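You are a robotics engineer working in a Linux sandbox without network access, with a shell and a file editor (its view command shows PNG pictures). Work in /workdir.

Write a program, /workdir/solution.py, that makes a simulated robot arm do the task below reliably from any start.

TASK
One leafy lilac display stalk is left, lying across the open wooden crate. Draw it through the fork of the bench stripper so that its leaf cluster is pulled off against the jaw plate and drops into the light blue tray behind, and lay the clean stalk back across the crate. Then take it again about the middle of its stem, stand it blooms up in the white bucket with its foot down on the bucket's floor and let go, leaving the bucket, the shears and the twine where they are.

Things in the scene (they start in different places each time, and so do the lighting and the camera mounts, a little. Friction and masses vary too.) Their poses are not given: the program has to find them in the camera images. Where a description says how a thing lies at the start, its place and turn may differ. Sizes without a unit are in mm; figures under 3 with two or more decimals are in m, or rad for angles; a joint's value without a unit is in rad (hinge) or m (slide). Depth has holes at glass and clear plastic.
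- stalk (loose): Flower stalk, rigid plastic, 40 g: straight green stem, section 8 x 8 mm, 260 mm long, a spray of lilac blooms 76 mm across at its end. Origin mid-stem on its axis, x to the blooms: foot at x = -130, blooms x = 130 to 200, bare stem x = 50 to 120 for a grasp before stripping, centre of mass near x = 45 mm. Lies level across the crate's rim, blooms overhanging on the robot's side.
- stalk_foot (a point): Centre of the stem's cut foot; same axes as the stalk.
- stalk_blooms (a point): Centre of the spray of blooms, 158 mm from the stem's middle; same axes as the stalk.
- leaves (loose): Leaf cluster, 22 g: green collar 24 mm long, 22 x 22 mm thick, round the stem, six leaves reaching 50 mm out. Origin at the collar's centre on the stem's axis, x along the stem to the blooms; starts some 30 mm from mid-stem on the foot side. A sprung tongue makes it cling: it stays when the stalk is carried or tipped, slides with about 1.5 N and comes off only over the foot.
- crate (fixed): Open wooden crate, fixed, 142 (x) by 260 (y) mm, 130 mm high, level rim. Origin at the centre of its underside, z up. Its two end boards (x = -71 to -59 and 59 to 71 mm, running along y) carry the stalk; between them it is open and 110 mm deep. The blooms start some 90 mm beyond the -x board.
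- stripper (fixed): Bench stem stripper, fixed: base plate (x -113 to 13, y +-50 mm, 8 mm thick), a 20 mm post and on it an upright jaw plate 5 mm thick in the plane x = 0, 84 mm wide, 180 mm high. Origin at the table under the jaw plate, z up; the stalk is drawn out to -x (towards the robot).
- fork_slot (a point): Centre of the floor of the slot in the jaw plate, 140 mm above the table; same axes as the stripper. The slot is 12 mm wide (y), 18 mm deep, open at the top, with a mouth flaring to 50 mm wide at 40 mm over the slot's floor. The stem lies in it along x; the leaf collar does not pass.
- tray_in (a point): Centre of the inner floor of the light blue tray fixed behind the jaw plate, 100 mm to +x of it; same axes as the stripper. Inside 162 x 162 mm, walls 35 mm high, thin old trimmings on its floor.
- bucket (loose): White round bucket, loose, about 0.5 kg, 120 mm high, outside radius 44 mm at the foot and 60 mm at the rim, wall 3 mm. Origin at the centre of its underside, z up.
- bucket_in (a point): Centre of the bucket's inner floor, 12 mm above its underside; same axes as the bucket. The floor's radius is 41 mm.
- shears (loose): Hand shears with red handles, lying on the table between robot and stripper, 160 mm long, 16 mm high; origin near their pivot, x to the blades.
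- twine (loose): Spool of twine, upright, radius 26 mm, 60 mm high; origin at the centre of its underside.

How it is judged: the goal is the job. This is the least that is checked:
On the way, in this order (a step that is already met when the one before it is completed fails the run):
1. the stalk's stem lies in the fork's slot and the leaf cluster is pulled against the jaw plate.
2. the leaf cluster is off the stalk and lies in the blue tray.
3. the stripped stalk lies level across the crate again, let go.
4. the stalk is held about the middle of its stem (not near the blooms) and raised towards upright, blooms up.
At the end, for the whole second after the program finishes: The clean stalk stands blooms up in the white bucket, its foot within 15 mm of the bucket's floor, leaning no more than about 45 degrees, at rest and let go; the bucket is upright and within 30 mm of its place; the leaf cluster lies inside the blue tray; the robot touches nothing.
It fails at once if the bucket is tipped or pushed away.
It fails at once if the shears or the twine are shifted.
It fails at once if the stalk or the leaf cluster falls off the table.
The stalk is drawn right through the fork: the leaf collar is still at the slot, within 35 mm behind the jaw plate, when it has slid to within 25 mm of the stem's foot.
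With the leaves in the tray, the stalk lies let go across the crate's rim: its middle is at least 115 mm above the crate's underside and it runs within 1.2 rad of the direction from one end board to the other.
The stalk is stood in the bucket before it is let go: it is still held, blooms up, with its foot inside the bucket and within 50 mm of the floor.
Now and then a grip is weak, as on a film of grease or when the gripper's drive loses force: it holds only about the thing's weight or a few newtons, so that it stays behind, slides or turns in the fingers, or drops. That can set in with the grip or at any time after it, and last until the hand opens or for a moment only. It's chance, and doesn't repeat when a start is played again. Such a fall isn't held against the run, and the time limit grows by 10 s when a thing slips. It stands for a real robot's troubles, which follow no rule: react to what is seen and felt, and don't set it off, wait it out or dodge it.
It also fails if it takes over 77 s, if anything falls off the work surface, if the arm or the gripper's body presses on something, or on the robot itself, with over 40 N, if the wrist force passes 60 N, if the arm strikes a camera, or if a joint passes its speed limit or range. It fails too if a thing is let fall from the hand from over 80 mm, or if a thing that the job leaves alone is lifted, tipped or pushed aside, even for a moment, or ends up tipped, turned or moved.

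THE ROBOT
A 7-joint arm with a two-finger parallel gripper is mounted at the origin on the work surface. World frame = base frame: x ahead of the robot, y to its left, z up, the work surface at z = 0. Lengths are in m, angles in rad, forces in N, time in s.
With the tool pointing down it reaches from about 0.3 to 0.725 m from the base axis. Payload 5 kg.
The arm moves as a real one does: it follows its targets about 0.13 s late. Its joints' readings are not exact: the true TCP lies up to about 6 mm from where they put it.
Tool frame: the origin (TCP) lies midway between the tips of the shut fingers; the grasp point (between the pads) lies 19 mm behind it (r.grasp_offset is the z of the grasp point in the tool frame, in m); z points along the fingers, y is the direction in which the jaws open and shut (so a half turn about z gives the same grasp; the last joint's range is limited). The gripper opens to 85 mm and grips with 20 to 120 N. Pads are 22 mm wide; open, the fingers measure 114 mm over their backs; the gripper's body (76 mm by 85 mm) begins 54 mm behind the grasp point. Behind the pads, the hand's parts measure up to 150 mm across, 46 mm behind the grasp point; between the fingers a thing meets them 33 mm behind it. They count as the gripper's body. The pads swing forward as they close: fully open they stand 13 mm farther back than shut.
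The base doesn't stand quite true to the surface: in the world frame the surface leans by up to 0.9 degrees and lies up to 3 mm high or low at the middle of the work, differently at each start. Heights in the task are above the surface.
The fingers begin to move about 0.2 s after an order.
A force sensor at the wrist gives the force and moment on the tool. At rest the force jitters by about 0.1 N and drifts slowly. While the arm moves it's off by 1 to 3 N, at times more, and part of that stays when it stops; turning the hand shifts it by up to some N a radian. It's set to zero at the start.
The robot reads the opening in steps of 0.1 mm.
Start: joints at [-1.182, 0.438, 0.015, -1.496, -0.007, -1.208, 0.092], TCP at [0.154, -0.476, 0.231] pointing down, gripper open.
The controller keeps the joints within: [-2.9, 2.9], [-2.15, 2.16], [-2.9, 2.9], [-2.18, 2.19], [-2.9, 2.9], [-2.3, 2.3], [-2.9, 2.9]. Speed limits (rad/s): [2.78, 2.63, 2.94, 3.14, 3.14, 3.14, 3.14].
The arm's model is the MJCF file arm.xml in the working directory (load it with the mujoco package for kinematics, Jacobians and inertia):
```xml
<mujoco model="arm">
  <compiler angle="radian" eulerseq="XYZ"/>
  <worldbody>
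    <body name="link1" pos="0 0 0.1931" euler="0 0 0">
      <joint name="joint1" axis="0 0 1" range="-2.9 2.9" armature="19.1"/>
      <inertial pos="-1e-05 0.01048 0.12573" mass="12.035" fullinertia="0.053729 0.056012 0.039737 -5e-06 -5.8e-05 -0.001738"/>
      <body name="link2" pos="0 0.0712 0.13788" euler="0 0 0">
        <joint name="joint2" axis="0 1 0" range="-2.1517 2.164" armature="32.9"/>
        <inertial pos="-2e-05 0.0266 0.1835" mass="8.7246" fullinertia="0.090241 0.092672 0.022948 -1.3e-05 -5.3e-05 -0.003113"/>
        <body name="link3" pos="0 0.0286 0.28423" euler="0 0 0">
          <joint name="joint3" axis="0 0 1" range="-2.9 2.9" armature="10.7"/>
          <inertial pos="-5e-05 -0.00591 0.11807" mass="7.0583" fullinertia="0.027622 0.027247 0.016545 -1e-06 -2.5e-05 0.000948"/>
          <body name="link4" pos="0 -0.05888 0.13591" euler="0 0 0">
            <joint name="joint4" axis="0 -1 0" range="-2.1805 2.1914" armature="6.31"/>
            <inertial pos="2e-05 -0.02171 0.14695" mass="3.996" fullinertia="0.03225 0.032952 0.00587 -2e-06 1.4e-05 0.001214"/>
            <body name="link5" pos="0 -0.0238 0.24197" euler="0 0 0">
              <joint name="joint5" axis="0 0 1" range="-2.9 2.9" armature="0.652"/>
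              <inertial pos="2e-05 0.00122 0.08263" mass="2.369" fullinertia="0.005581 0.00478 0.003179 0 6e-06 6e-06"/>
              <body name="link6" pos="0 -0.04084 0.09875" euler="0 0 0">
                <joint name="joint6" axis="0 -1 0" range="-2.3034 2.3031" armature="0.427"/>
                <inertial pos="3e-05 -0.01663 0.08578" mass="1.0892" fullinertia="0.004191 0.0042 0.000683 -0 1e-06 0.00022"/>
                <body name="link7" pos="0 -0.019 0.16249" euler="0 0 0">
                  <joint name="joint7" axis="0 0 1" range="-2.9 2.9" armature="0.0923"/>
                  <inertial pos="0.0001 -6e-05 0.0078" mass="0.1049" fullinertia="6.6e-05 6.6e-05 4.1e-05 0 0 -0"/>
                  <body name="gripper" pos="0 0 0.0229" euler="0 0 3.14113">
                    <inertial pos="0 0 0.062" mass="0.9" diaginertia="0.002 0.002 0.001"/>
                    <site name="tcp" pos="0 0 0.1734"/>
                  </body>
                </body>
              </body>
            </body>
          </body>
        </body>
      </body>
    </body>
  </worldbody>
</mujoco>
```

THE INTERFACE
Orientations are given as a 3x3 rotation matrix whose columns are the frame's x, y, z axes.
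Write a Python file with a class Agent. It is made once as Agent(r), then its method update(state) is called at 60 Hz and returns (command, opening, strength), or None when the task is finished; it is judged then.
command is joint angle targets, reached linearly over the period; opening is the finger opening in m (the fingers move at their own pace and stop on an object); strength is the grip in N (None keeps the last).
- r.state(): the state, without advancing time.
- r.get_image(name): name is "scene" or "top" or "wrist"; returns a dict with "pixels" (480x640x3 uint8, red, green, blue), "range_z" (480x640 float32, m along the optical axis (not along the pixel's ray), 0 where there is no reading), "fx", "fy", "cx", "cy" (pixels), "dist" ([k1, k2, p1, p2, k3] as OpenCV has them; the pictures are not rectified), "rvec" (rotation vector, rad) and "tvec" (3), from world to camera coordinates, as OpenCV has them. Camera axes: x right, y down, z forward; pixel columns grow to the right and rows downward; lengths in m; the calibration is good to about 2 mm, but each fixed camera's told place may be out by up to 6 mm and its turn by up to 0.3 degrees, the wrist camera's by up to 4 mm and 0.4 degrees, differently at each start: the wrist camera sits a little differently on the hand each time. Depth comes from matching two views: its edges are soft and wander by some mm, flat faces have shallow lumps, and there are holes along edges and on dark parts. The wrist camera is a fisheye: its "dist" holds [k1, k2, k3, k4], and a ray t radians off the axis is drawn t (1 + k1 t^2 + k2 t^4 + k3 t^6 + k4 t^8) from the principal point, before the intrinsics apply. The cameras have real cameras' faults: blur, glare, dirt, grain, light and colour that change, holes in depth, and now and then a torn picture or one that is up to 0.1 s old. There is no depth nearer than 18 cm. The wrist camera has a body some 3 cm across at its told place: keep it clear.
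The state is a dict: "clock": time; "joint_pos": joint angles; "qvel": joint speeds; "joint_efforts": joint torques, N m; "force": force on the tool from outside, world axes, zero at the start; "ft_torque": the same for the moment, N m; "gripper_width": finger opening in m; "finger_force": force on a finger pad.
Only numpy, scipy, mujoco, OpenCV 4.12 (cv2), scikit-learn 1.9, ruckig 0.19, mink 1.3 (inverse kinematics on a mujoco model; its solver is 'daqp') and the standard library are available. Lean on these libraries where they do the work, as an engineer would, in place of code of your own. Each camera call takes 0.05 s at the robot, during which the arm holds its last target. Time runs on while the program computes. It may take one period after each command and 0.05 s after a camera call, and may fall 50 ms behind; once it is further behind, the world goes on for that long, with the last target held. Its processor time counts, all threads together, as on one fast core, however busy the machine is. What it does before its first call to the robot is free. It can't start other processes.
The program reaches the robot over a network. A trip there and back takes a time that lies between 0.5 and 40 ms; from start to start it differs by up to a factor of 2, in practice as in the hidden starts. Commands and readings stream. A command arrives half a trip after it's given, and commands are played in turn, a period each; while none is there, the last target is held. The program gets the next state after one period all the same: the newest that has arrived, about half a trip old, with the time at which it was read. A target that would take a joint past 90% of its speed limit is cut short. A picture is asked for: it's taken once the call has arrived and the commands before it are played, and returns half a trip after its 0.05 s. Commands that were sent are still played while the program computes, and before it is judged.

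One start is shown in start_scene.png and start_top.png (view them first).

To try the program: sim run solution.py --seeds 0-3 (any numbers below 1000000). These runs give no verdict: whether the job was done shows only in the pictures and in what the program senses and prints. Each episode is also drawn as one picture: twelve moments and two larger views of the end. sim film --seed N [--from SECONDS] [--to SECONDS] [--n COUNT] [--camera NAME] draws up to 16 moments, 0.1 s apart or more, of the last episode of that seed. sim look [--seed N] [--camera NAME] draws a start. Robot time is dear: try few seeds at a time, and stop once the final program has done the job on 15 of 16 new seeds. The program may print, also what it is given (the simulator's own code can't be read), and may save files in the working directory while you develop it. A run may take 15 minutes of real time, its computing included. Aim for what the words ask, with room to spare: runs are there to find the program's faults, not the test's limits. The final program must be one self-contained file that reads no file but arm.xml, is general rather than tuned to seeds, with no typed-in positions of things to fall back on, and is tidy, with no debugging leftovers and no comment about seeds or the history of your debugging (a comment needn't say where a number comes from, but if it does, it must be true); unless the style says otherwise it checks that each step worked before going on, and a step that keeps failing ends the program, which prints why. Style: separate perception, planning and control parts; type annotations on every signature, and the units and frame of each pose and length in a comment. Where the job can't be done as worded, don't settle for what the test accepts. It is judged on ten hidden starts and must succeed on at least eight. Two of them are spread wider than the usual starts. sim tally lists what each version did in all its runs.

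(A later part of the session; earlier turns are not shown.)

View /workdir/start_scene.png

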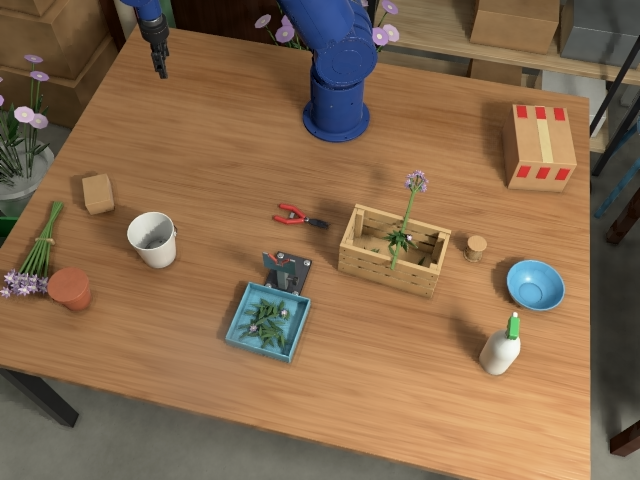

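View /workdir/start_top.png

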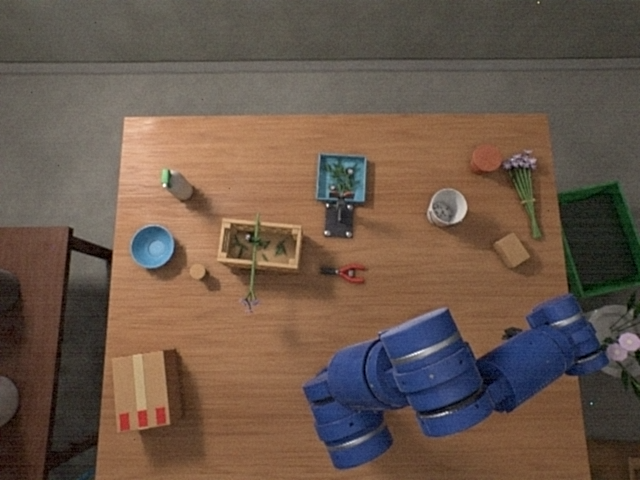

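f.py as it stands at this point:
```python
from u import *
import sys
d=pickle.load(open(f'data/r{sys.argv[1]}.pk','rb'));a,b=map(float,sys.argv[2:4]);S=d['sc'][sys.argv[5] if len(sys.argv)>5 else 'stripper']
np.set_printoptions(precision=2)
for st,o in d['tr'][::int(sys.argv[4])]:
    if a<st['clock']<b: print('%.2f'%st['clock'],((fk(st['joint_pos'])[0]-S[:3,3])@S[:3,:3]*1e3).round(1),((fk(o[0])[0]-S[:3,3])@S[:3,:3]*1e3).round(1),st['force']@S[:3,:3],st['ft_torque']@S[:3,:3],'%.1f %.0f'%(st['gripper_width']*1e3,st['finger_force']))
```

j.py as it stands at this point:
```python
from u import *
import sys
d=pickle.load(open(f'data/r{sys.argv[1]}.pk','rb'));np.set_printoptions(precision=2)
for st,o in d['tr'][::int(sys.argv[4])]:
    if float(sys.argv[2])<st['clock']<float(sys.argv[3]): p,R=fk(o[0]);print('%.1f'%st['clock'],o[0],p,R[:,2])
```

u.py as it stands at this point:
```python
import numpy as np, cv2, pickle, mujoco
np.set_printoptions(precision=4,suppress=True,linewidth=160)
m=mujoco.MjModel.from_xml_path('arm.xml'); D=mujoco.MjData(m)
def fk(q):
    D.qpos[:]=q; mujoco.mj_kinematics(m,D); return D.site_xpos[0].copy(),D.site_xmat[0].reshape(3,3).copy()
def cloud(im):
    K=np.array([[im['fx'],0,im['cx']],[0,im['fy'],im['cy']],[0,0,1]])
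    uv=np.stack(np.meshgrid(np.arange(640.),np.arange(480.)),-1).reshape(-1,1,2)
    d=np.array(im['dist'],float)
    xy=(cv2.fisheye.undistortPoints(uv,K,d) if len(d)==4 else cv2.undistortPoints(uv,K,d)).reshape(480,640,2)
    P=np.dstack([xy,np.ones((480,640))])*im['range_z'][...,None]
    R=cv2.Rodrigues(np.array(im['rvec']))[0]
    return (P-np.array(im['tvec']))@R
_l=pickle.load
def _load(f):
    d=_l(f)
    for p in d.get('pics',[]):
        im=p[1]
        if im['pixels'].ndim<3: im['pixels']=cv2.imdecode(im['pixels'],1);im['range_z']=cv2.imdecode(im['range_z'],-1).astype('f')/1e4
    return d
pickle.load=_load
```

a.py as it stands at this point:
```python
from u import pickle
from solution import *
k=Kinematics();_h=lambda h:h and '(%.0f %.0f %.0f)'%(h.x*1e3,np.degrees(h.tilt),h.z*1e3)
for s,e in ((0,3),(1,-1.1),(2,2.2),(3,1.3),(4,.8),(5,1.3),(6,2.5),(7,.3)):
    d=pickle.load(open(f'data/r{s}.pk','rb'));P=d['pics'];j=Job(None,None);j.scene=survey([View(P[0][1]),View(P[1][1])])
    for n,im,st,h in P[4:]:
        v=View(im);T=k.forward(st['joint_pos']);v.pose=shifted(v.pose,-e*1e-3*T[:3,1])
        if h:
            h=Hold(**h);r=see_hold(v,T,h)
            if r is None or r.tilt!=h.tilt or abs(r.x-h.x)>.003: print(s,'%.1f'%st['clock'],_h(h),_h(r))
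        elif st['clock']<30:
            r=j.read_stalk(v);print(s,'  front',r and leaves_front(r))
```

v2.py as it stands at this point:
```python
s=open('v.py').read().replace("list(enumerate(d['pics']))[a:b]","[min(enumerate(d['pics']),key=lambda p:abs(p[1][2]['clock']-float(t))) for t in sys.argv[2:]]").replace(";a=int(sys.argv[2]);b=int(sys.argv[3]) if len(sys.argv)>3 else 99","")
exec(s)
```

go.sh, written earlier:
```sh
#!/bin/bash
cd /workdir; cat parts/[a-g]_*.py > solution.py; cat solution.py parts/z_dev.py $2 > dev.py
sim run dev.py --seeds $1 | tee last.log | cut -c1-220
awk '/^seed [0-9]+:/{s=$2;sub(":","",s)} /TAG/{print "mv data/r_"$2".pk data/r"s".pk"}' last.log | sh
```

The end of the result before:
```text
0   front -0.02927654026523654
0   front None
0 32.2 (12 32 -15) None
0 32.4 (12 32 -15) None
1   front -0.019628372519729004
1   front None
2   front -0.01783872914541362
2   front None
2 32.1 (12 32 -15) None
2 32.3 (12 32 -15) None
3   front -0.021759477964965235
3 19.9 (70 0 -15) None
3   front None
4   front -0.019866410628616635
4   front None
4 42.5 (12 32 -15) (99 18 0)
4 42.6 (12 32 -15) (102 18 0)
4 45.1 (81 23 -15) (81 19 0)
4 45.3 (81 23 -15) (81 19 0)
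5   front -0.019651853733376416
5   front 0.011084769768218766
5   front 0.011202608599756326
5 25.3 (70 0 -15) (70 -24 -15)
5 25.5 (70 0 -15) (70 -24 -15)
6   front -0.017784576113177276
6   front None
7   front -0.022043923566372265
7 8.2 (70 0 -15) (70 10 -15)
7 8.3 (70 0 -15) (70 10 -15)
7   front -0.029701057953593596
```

```bash
cd /workdir; ./go.sh 10-17
```

```text
seed 10: ran (43.52 s, 0.8 s of it while the program computed)
  peaks (forces smoothed over 0.04 s; joint_speed as a share of its limit): {'wrist_N': 20.25, 'joint_speed': 0.49}
  printed:
    4.4 find_stalk [ 0.5325 -0.3743  0.1353] [-0.9739  0.227  -0.0005]
    19.3 leaves_in_tray True 39 [ 0.1262 -0.0006  0.0237]
    24.9 touch True 2.7
    27.1 find_stalk [ 0.5894 -0.4095  0.1339] [-0.9724  0.2333  0.0006]
    39.0 touch True 4.2
    42.0 bucket moved [-0.6 -1. ]
    42.1 stalk_in_bucket lean 40 foot 42
    Done: the clean stalk stands in the bucket
    TAG 00474576
seed 11: ran (50.38 s, 0.79 s of it while the program computed)
  peaks (forces smoothed over 0.04 s; joint_speed as a share of its limit): {'wrist_N': 32.36, 'joint_speed': 0.44}
  printed:
    4.8 find_stalk [ 0.4735 -0.3419  0.135 ] [-0.9576  0.2877 -0.0185]
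    20.2 leaves_in_tray True 94 [ 0.1431 -0.0071  0.024 ]
    25.7 touch True 1.7
    27.9 find_stalk [ 0.5459 -0.3599  0.1355] [-0.9472  0.3201 -0.0208]
    31.9 s, standing the stalk in the bucket: the stalk slipped out of the fingers; trying again
    33.9 find_stalk [ 0.5461 -0.3517  0.1349] [-0.95    0.3116 -0.0203]
    45.8 touch True 3.0
    48.8 bucket moved [ 0.1 -1.1]
    48.9 stalk_in_bucket lean 40 foot 42
    Done: the clean stalk stands in the bucket
    TAG 00597798
seed 12: ran (44.48 s, 0.81 s of it while the program computed)
  peaks (forces smoothed over 0.04 s; joint_speed as a share of its limit): {'wrist_N': 17.31, 'joint_speed': 0.4}
  printed:
    5.0 find_stalk [0.4905 0.2302 0.1391] [-0.9488  0.3156 -0.0127]
    15.3 see_hold (70 0 -15) (64 0 -15)
    18.6 see_hold (64 0 -15) (61 0 -15)
    20.2 leaves_in_tray True 48 [0.1378 0.0031 0.0239]
    20.3 see_hold (61 0 -15) (61 4 -15)
    20.5 see_hold (61 0 -15) (61 4 -15)
    25.1 touch True 3.3
    27.4 find_stalk [0.5699 0.241  0.1399] [-0.9734  0.2288 -0.0108]
    39.8 touch True 9.6
    42.8 bucket moved [-1.1 -1.5]
    43.0 stalk_in_bucket lean 42 foot 45
    Done: the clean stalk stands in the bucket
    TAG 01019366
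seed 13: ran (44.06 s, 0.78 s of it while the program computed)
  peaks (forces smoothed over 0.04 s; joint_speed as a share of its limit): {'wrist_N': 15.63, 'joint_speed': 0.43}
  printed:
    4.8 refine stripper None
    4.8 find_stalk [0.4847 0.3811 0.1401] [-0.9643  0.2648  0.0089]
    19.9 leaves_in_tray True 53 [ 0.1391 -0.0046  0.0237]
    24.7 touch True 3.2
    26.9 find_stalk [0.5523 0.3807 0.1396] [-0.9861  0.1659  0.0094]
    39.5 touch True 9.0
    42.5 bucket moved [-0.5 -1.2]
    42.7 stalk_in_bucket lean 41 foot 44
    Done: the clean stalk stands in the bucket
    TAG 00823252
seed 14: ran (44.8 s, 0.66 s of it while the program computed)
  peaks (forces smoothed over 0.04 s; joint_speed as a share of its limit): {'wrist_N': 23.37, 'joint_speed': 0.4}
  printed:
    4.5 find_stalk [0.4901 0.3802 0.1364] [-0.9594 -0.2819 -0.0056]
    19.8 leaves_in_tray True 50 [ 0.1196 -0.0091  0.0233]
    24.8 touch True 2.5
    27.0 find_stalk [0.5591 0.3822 0.1365] [-0.9685 -0.2488 -0.0085]
    40.2 touch True 7.9
    43.2 bucket moved [-0.1 -0.8]
    43.4 stalk_in_bucket lean 40 foot 43
    Done: the clean stalk stands in the bucket
    TAG 00556094
seed 15: ran (65.13 s, 0.68 s of it while the program computed)
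  peaks (forces smoothed over 0.04 s; joint_speed as a share of its limit): {'wrist_N': 13.89, 'joint_speed': 0.44}
  printed:
    4.0 find_stalk [ 0.5254 -0.3108  0.1331] [-0.9533  0.3022 -0.0028]
    8.1 see_hold (83 0 -15) (82 4 -15)
    8.3 see_hold (83 0 -15) (82 4 -15)
    8.3 s, stripping the stalk: the stalk has moved in the fingers; trying again
    12.7 touch True 3.6
    14.9 find_stalk [ 0.5165 -0.3273  0.1326] [-0.9485  0.3168 -0.0031]
    19.1 see_hold (70 0 -15) (70 6 -15)
    19.3 see_hold (70 0 -15) (70 6 -15)
    19.3 s, stripping the stalk: the stalk has moved in the fingers; trying again
    23.8 touch True 3.8
    26.1 find_stalk [ 0.5214 -0.3288  0.1325] [-0.9484  0.3172 -0.0038]
    40.7 leaves_in_tray True 34 [0.1421 0.0021 0.024 ]
    46.2 touch True 4.6
    48.4 find_stalk [ 0.5709 -0.3448  0.1325] [-0.9509  0.3095 -0.0052]
    60.6 touch True 7.7
    63.6 bucket moved [-0.7 -0.7]
    63.7 stalk_in_bucket lean 40 foot 45
    Done: the clean stalk stands in the bucket
    TAG 00724044
seed 16: ran (73.57 s, 0.8 s of it while the program computed)
  peaks (forces smoothed over 0.04 s; joint_speed as a share of its limit): {'wrist_N': 23.01, 'joint_speed': 0.44}
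  printed:
    4.8 find_stalk [0.4228 0.3164 0.1405] [-0.9821  0.1883  0.0059]
    10.8 see_hold (70 0 -15) (70 6 -15)
    11.0 see_hold (70 0 -15) (70 6 -15)
    11.0 s, stripping the stalk: the stalk has moved in the fingers; trying again
    16.4 touch True 3.4
    18.7 find_stalk [0.4312 0.334  0.14  ] [-0.9941  0.1083  0.0025]
    33.8 leaves_in_tray True 60 [0.1402 0.0077 0.0238]
    38.9 touch True 4.2
    41.1 find_stalk [0.4851 0.3268 0.1405] [-0.9941  0.1087  0.0035]
    45.2 s, standing the stalk in the bucket: something is in the way; trying again
    50.1 touch True 2.1
    53.1 find_stalk [0.4914 0.327  0.1405] [-0.9943  0.107   0.0045]
    57.3 s, standing the stalk in the bucket: something is in the way; trying again
    62.3 touch True 2.1
    65.3 find_stalk [0.49   0.3266 0.1403] [-0.9943  0.1063  0.0057]
    69.4 s, standing the stalk in the bucket: something is in the way; trying again
    70.4 s, standing the stalk in the bucket: something is in the way; trying again
    71.3 s, standing the stalk in the bucket: something is in the way; trying again
    Stopped: standing the stalk in the bucket keeps failing: something is in the way
    TAG 00383240
seed 17: ran (62.91 s, 0.74 s of it while the program computed)
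  peaks (forces smoothed over 0.04 s; joint_speed as a share of its limit): {'wrist_N': 14.37, 'joint_speed': 0.5}
  printed:
    4.8 find_stalk [ 0.5228 -0.3015  0.137 ] [-0.9803  0.1971 -0.013 ]
    20.2 leaves_in_tray True 45 [0.1362 0.0073 0.0238]
    25.9 touch True 3.4
    28.1 find_stalk [ 0.5943 -0.2959  0.1371] [-0.9948  0.1013 -0.0085]
    31.9 s, standing the stalk in the bucket: the stalk slipped out of the fingers; trying again
    33.9 find_stalk [ 0.5896 -0.2919  0.1371] [-0.9945  0.104  -0.012 ]
    38.7 see_hold (12 32 -15) (12 26 -15)
    38.9 see_hold (12 32 -15) (12 26 -15)
    38.9 s, standing the stalk in the bucket: the stalk has moved in the fingers; trying again
    43.0 touch True 3.3
    45.6 find_stalk [ 0.5927 -0.2954  0.1371] [-0.9948  0.1011 -0.008 ]
    58.3 touch True 12.0
    61.3 bucket moved [-1.2 -1.5]
    61.5 stalk_in_bucket lean 41 foot 45
    Done: the clean stalk stands in the bucket
    TAG 00852459
seed 10 drawn, picture: /workdir/pics/film_50_10.png
seed 11 drawn, picture: /workdir/pics/film_50_11.png
seed 12 drawn, picture: /workdir/pics/film_50_12.png
seed 13 drawn, picture: /workdir/pics/film_50_13.png
seed 14 drawn, picture: /workdir/pics/film_50_14.png
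seed 15 drawn, picture: /workdir/pics/film_50_15.png
seed 16 drawn, picture: /workdir/pics/film_50_16.png
seed 17 drawn, picture: /workdir/pics/film_50_17.png
8 run
```

```bash
cd /workdir; python3 f.py 16 43.9 45.3 4 crate; python3 j.py 16 43 45 30; echo; python3 f.py 15 6.3 7.6 6 crate; echo; python3 f.py 15 17.3 18.6 6 crate; echo; python3 f.py 17 37.2 38.4 5 crate
cat > a.py <<'E'
from u import *
import sys
for s in range(int(sys.argv[1]),int(sys.argv[2])+1):
    d=pickle.load(open(f'data/r{s}.pk','rb'));F=np.array([np.linalg.norm(st['force']) for st,o in d['tr']]);t=np.array([st['clock'] for st,o in d['tr']]);o=[]
    while F.max()>9:
        i=F.argmax();o.append((round(t[i],1).item(),round(F[i])));F[abs(t-t[i])<1]=0
    print(s,sorted(o))
E
cp a.py pk.py; python3 a.py 10 17; sim film --seed 16 --from 43.8 --to 45.3 --n 8 --camera top;  cp pics/$(ls -t pics | head -1) p.png; python3 v2.py 16 41.1 46.3 53.1
```

View /workdir/m.png

```text
43.92 [ 26.3  -0.9 121.5] [ 26.1  -0.7 121.3] [2.16 1.67 1.39] [0.07 0.26 0.07] 40.0 0
43.99 [ 26.3  -0.9 121.6] [ 26.1  -0.7 121.3] [2.36 1.79 1.45] [0.08 0.27 0.04] 35.3 0
44.06 [ 26.4  -0.9 121.6] [ 26.1  -0.7 121.3] [2.25 1.97 1.49] [0.08 0.27 0.06] 25.5 0
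44.12 [ 26.4  -0.9 121.6] [ 26.1  -0.7 121.3] [2.27 1.74 1.57] [0.07 0.26 0.06] 15.4 0
44.19 [ 26.4  -0.8 121.6] [ 26.1  -0.7 121.3] [2.58 2.07 4.36] [ 0.05 -0.06  0.07] 7.1 31
44.26 [ 26.2  -0.7 121.6] [ 26.1  -0.7 121.3] [ 3.28  0.1  11.  ] [-0.2  -0.83 -0.08] 7.1 31
44.33 [ 26.2  -0.6 121.6] [ 26.1  -0.7 121.4] [ 3.9  -0.32 12.98] [-0.29 -1.1  -0.11] 7.1 32
44.39 [ 26.2  -0.6 121.5] [ 26.1  -0.7 122.5] [ 3.63 -0.36 12.9 ] [-0.25 -1.11 -0.1 ] 7.1 32
44.46 [ 26.2  -0.6 121.6] [ 26.1  -0.6 125.8] [ 3.73 -0.13 13.04] [-0.28 -1.1  -0.11] 7.1 32
44.52 [ 26.2  -0.6 121.5] [ 26.1  -0.6 131.5] [ 3.77 -0.42 13.34] [-0.27 -1.14 -0.13] 7.1 32
44.59 [ 25.6  -0.3 121.4] [ 26.1  -0.6 133.4] [ 7.26  4.7  30.33] [ 0.4  -3.36  0.19] 7.1 33
44.66 [ 23.8  -1.9 122. ] [ 26.1  -0.6 127. ] [2.15 1.37 0.72] [0.03 0.31 0.04] 7.1 30
44.73 [ 22.6  -1.2 123.9] [ 26.1  -0.7 123.1] [2.55 2.   1.54] [0.12 0.27 0.09] 7.1 30
44.79 [ 22.7  -0.6 124.5] [ 26.1  -0.7 121.5] [2.65 0.83 0.43] [0.03 0.33 0.02] 7.1 30
44.86 [ 23.9   0.5 125.2] [ 26.1  -0.7 121.3] [2.19 1.36 1.83] [0.03 0.23 0.03] 7.1 30
44.92 [ 24.1   2.7 124. ] [ 26.1  -0.7 121.3] [1.5  2.13 1.05] [0.1  0.3  0.08] 7.1 30
44.99 [ 24.4   2.7 122.5] [ 26.1  -0.7 121.3] [1.94 2.4  1.17] [0.08 0.3  0.06] 7.1 30
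45.06 [ 25.3   1.4 121.7] [ 26.1  -0.7 121.3] [2.23 1.7  0.79] [0.05 0.29 0.05] 7.1 30
45.12 [ 26.2   0.3 121.6] [ 26.1  -0.7 121.3] [2.   2.05 0.6 ] [0.06 0.28 0.07] 7.1 30
45.19 [ 26.7  -0.1 121.9] [ 26.1  -0.7 121.3] [2.32 1.99 1.16] [0.06 0.29 0.05] 7.1 30
45.26 [ 26.8  -0.2 121.9] [ 26.1  -0.7 121.4] [2.15 1.99 1.13] [0.06 0.28 0.05] 7.1 30
43.3 [ 1.03  0.57 -0.14 -1.96 -0.93 -0.5   1.83] [0.47 0.33 0.14] [ 0.52 -0.06 -0.85]
43.8 [ 1.01  0.6  -0.14 -1.96 -0.98 -0.47  1.87] [0.48 0.33 0.13] [ 0.52 -0.06 -0.85]
44.3 [ 1.01  0.6  -0.14 -1.96 -0.98 -0.47  1.87] [0.48 0.33 0.13] [ 0.52 -0.06 -0.85]
44.8 [ 1.01  0.6  -0.14 -1.96 -0.97 -0.47  1.87] [0.48 0.33 0.13] [ 0.52 -0.06 -0.85]

6.31 [-107.1   13.7  119.8] [-107.3   13.7  119.6] [-1.28 -0.41  0.37] [ 0.01 -0.03  0.03] 25.5 0
6.41 [-107.1   13.7  119.8] [-107.3   13.7  119.6] [-1.47 -0.36  0.24] [ 0.02 -0.04  0.02] 10.5 0
6.51 [-107.    13.7  119.8] [-107.3   13.7  119.6] [-1.39 -0.23  1.24] [ 0.05 -0.06  0.01] 7.0 31
6.61 [-107.1   13.7  119.8] [-107.3   13.7  120. ] [-1.61 -0.52  0.6 ] [ 0.01 -0.01 -0.  ] 7.0 31
6.71 [-107.    13.7  119.8] [-107.3   13.8  124. ] [-1.36 -0.44  0.41] [ 0.06 -0.06  0.03] 7.7 11
6.81 [-107.1   13.7  119.8] [-107.2   14.   133.6] [-1.31 -0.32  0.36] [ 0.06 -0.06  0.  ] 7.8 8
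6.91 [-110.9   14.3  120.7] [-107.1   14.3  148.7] [-1.81  0.04 -1.02] [ 0.04 -0.02  0.  ] 7.8 8
7.01 [-112.1   14.4  131.2] [-107.    14.8  169.5] [-2.53 -0.5  -0.48] [ 0.04 -0.02  0.01] 7.8 7
7.11 [-109.9   13.9  150.2] [-106.8   15.3  195.4] [-0.88 -0.16 -0.56] [ 0.05 -0.02  0.02] 7.0 32
7.21 [-109.5   13.5  173.5] [-106.6   15.9  223.4] [-0.76 -0.47 -1.28] [ 0.03  0.   -0.  ] 7.0 32
7.31 [-109.    13.2  200.4] [-106.4   16.5  250.7] [-1.34 -1.31 -0.72] [0.02 0.   0.02] 7.0 32
7.41 [-107.9   13.8  228.6] [-106.3   16.9  273.9] [-0.89 -0.33 -1.07] [ 0.03 -0.    0.02] 7.0 32
7.51 [-106.9   14.1  255.1] [-106.2   17.3  291.6] [-1.13  0.04 -0.66] [0.03 0.   0.03] 7.0 32

17.36 [-97.4  -3.7 119.6] [-97.6  -3.5 119.4] [-1.47 -0.19  1.51] [ 0.07 -0.06  0.01] 7.0 31
17.46 [-97.4  -3.7 119.6] [-97.6  -3.5 119.4] [-1.16 -0.16  1.72] [ 0.08 -0.05  0.02] 7.0 31
17.56 [-97.3  -3.7 119.6] [-97.6  -3.5 121.2] [-1.47 -0.2   1.64] [ 0.1  -0.03  0.02] 7.0 31
17.66 [-97.3  -3.7 119.6] [-97.5  -3.4 127.9] [-1.42 -0.15  1.67] [ 0.08 -0.05  0.02] 7.0 31
17.76 [-97.9  -3.6 119.7] [-97.4  -3.1 140.3] [ 0.37 -0.97  1.44] [-0.01 -0.24 -0.01] 7.0 31
17.86 [-102.8   -2.5  124.2] [-97.3  -2.7 158.2] [-2.75 -0.5  -2.69] [ 0.03  0.07 -0.01] 7.0 30
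17.96 [-101.1   -2.7  139.9] [-97.2  -2.2 181.8] [-1.23 -0.66  0.09] [ 0.01 -0.03  0.01] 7.0 30
18.06 [-99.8  -2.6 161.1] [-97.   -1.7 209.2] [-1.76 -0.07 -0.15] [ 0.01 -0.01 -0.01] 7.0 30
18.16 [-99.5  -2.3 186.3] [-96.8  -1.1 237.1] [-1.68 -1.34 -1.88] [ 0.01  0.01 -0.  ] 7.0 30
18.26 [-98.7  -2.  214.1] [-96.6  -0.5 262.9] [-1.43 -1.39 -2.89] [ 0.03  0.16 -0.01] 7.0 32
18.36 [-97.9  -1.7 242. ] [-96.5  -0.1 283.4] [-0.98 -0.68 -0.29] [ 0.01 -0.01  0.01] 7.0 32
18.46 [-97.1  -1.5 266.6] [-96.4   0.2 298.4] [-1.01 -0.84 -0.44] [ 0.01 -0.    0.02] 7.0 32
18.56 [-96.7  -1.2 285.6] [-96.3   0.4 307.7] [-1.84 -0.9  -0.74] [ 0.04 -0.01  0.03] 7.0 32

37.22 [ 26.1   2.8 121.3] [ 26.2   2.9 121.2] [-0.51 -1.03 -0.58] [ 0.05  0.33 -0.  ] 9.2 0
37.30 [ 26.2   2.7 121.5] [ 26.2   2.9 121.2] [-0.7  -0.92 -0.29] [0.06 0.34 0.02] 7.1 31
37.38 [ 26.2   2.7 121.4] [ 26.2   2.9 121.5] [-0.75 -0.86 -0.43] [0.06 0.32 0.02] 7.1 30
37.47 [ 26.2   2.7 121.4] [ 26.2   2.9 123.7] [-0.53 -0.89 -0.32] [0.06 0.35 0.02] 7.1 30
37.55 [ 26.2   2.8 121.4] [ 26.3   3.  129.8] [-0.74 -1.17 -0.12] [ 0.05  0.35 -0.01] 7.1 30
37.63 [ 26.9   3.1 121.8] [ 26.5   3.1 139.7] [-0.39 -0.72 -1.17] [0.08 0.38 0.01] 7.1 30
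37.72 [ 27.    4.6 124. ] [ 26.7   3.3 153.5] [-0.98 -1.   -2.09] [ 0.04  0.43 -0.  ] 7.1 30
37.80 [ 27.7   7.8 132.6] [ 27.    3.5 170.9] [-0.03 -0.5  -2.11] [0.08 0.41 0.03] 7.1 30
37.88 [ 29.    8.6 147.4] [ 27.3   3.8 190.2] [-0.85 -1.65 -2.16] [0.08 0.38 0.01] 7.1 30
37.97 [ 29.7   8.2 165.4] [ 27.6   4.  208.6] [-0.75 -2.28 -1.9 ] [ 0.07  0.41 -0.  ] 7.1 30
38.05 [ 30.3   8.  184.9] [ 27.9   4.2 223.8] [-1.24 -1.36 -1.14] [ 0.06  0.38 -0.01] 7.1 30
38.13 [ 31.3   8.  204.2] [ 28.1   4.3 235.1] [-1.13  0.3   0.08] [0.07 0.37 0.  ] 7.1 30
38.22 [ 32.2   8.1 220.8] [ 28.2   4.4 242.6] [-0.6  -1.47 -0.34] [0.05 0.37 0.03] 7.1 30
38.30 [ 32.6   8.2 233.2] [ 28.2   4.5 246.2] [ 0.59 -1.24  0.7 ] [0.07 0.35 0.02] 7.9 5
38.38 [ 31.8   7.7 241. ] [ 28.2   4.5 246.8] [-0.72 -1.18 -0.31] [0.07 0.4  0.04] 7.0 33
10 [(24.8, 21)]
11 [(25.7, 33)]
12 [(25.4, 18), (39.8, 10)]
13 [(24.7, 16)]
14 [(24.7, 26), (30.6, 10)]
15 [(46.4, 15)]
16 [(39.0, 16), (44.6, 32), (50.2, 20), (56.7, 28), (62.3, 20), (68.9, 28), (70.3, 12), (71.6, 28)]
17 [(25.9, 15), (43.0, 10), (58.4, 11)]
picture: /workdir/pics/part_8_16.png
```

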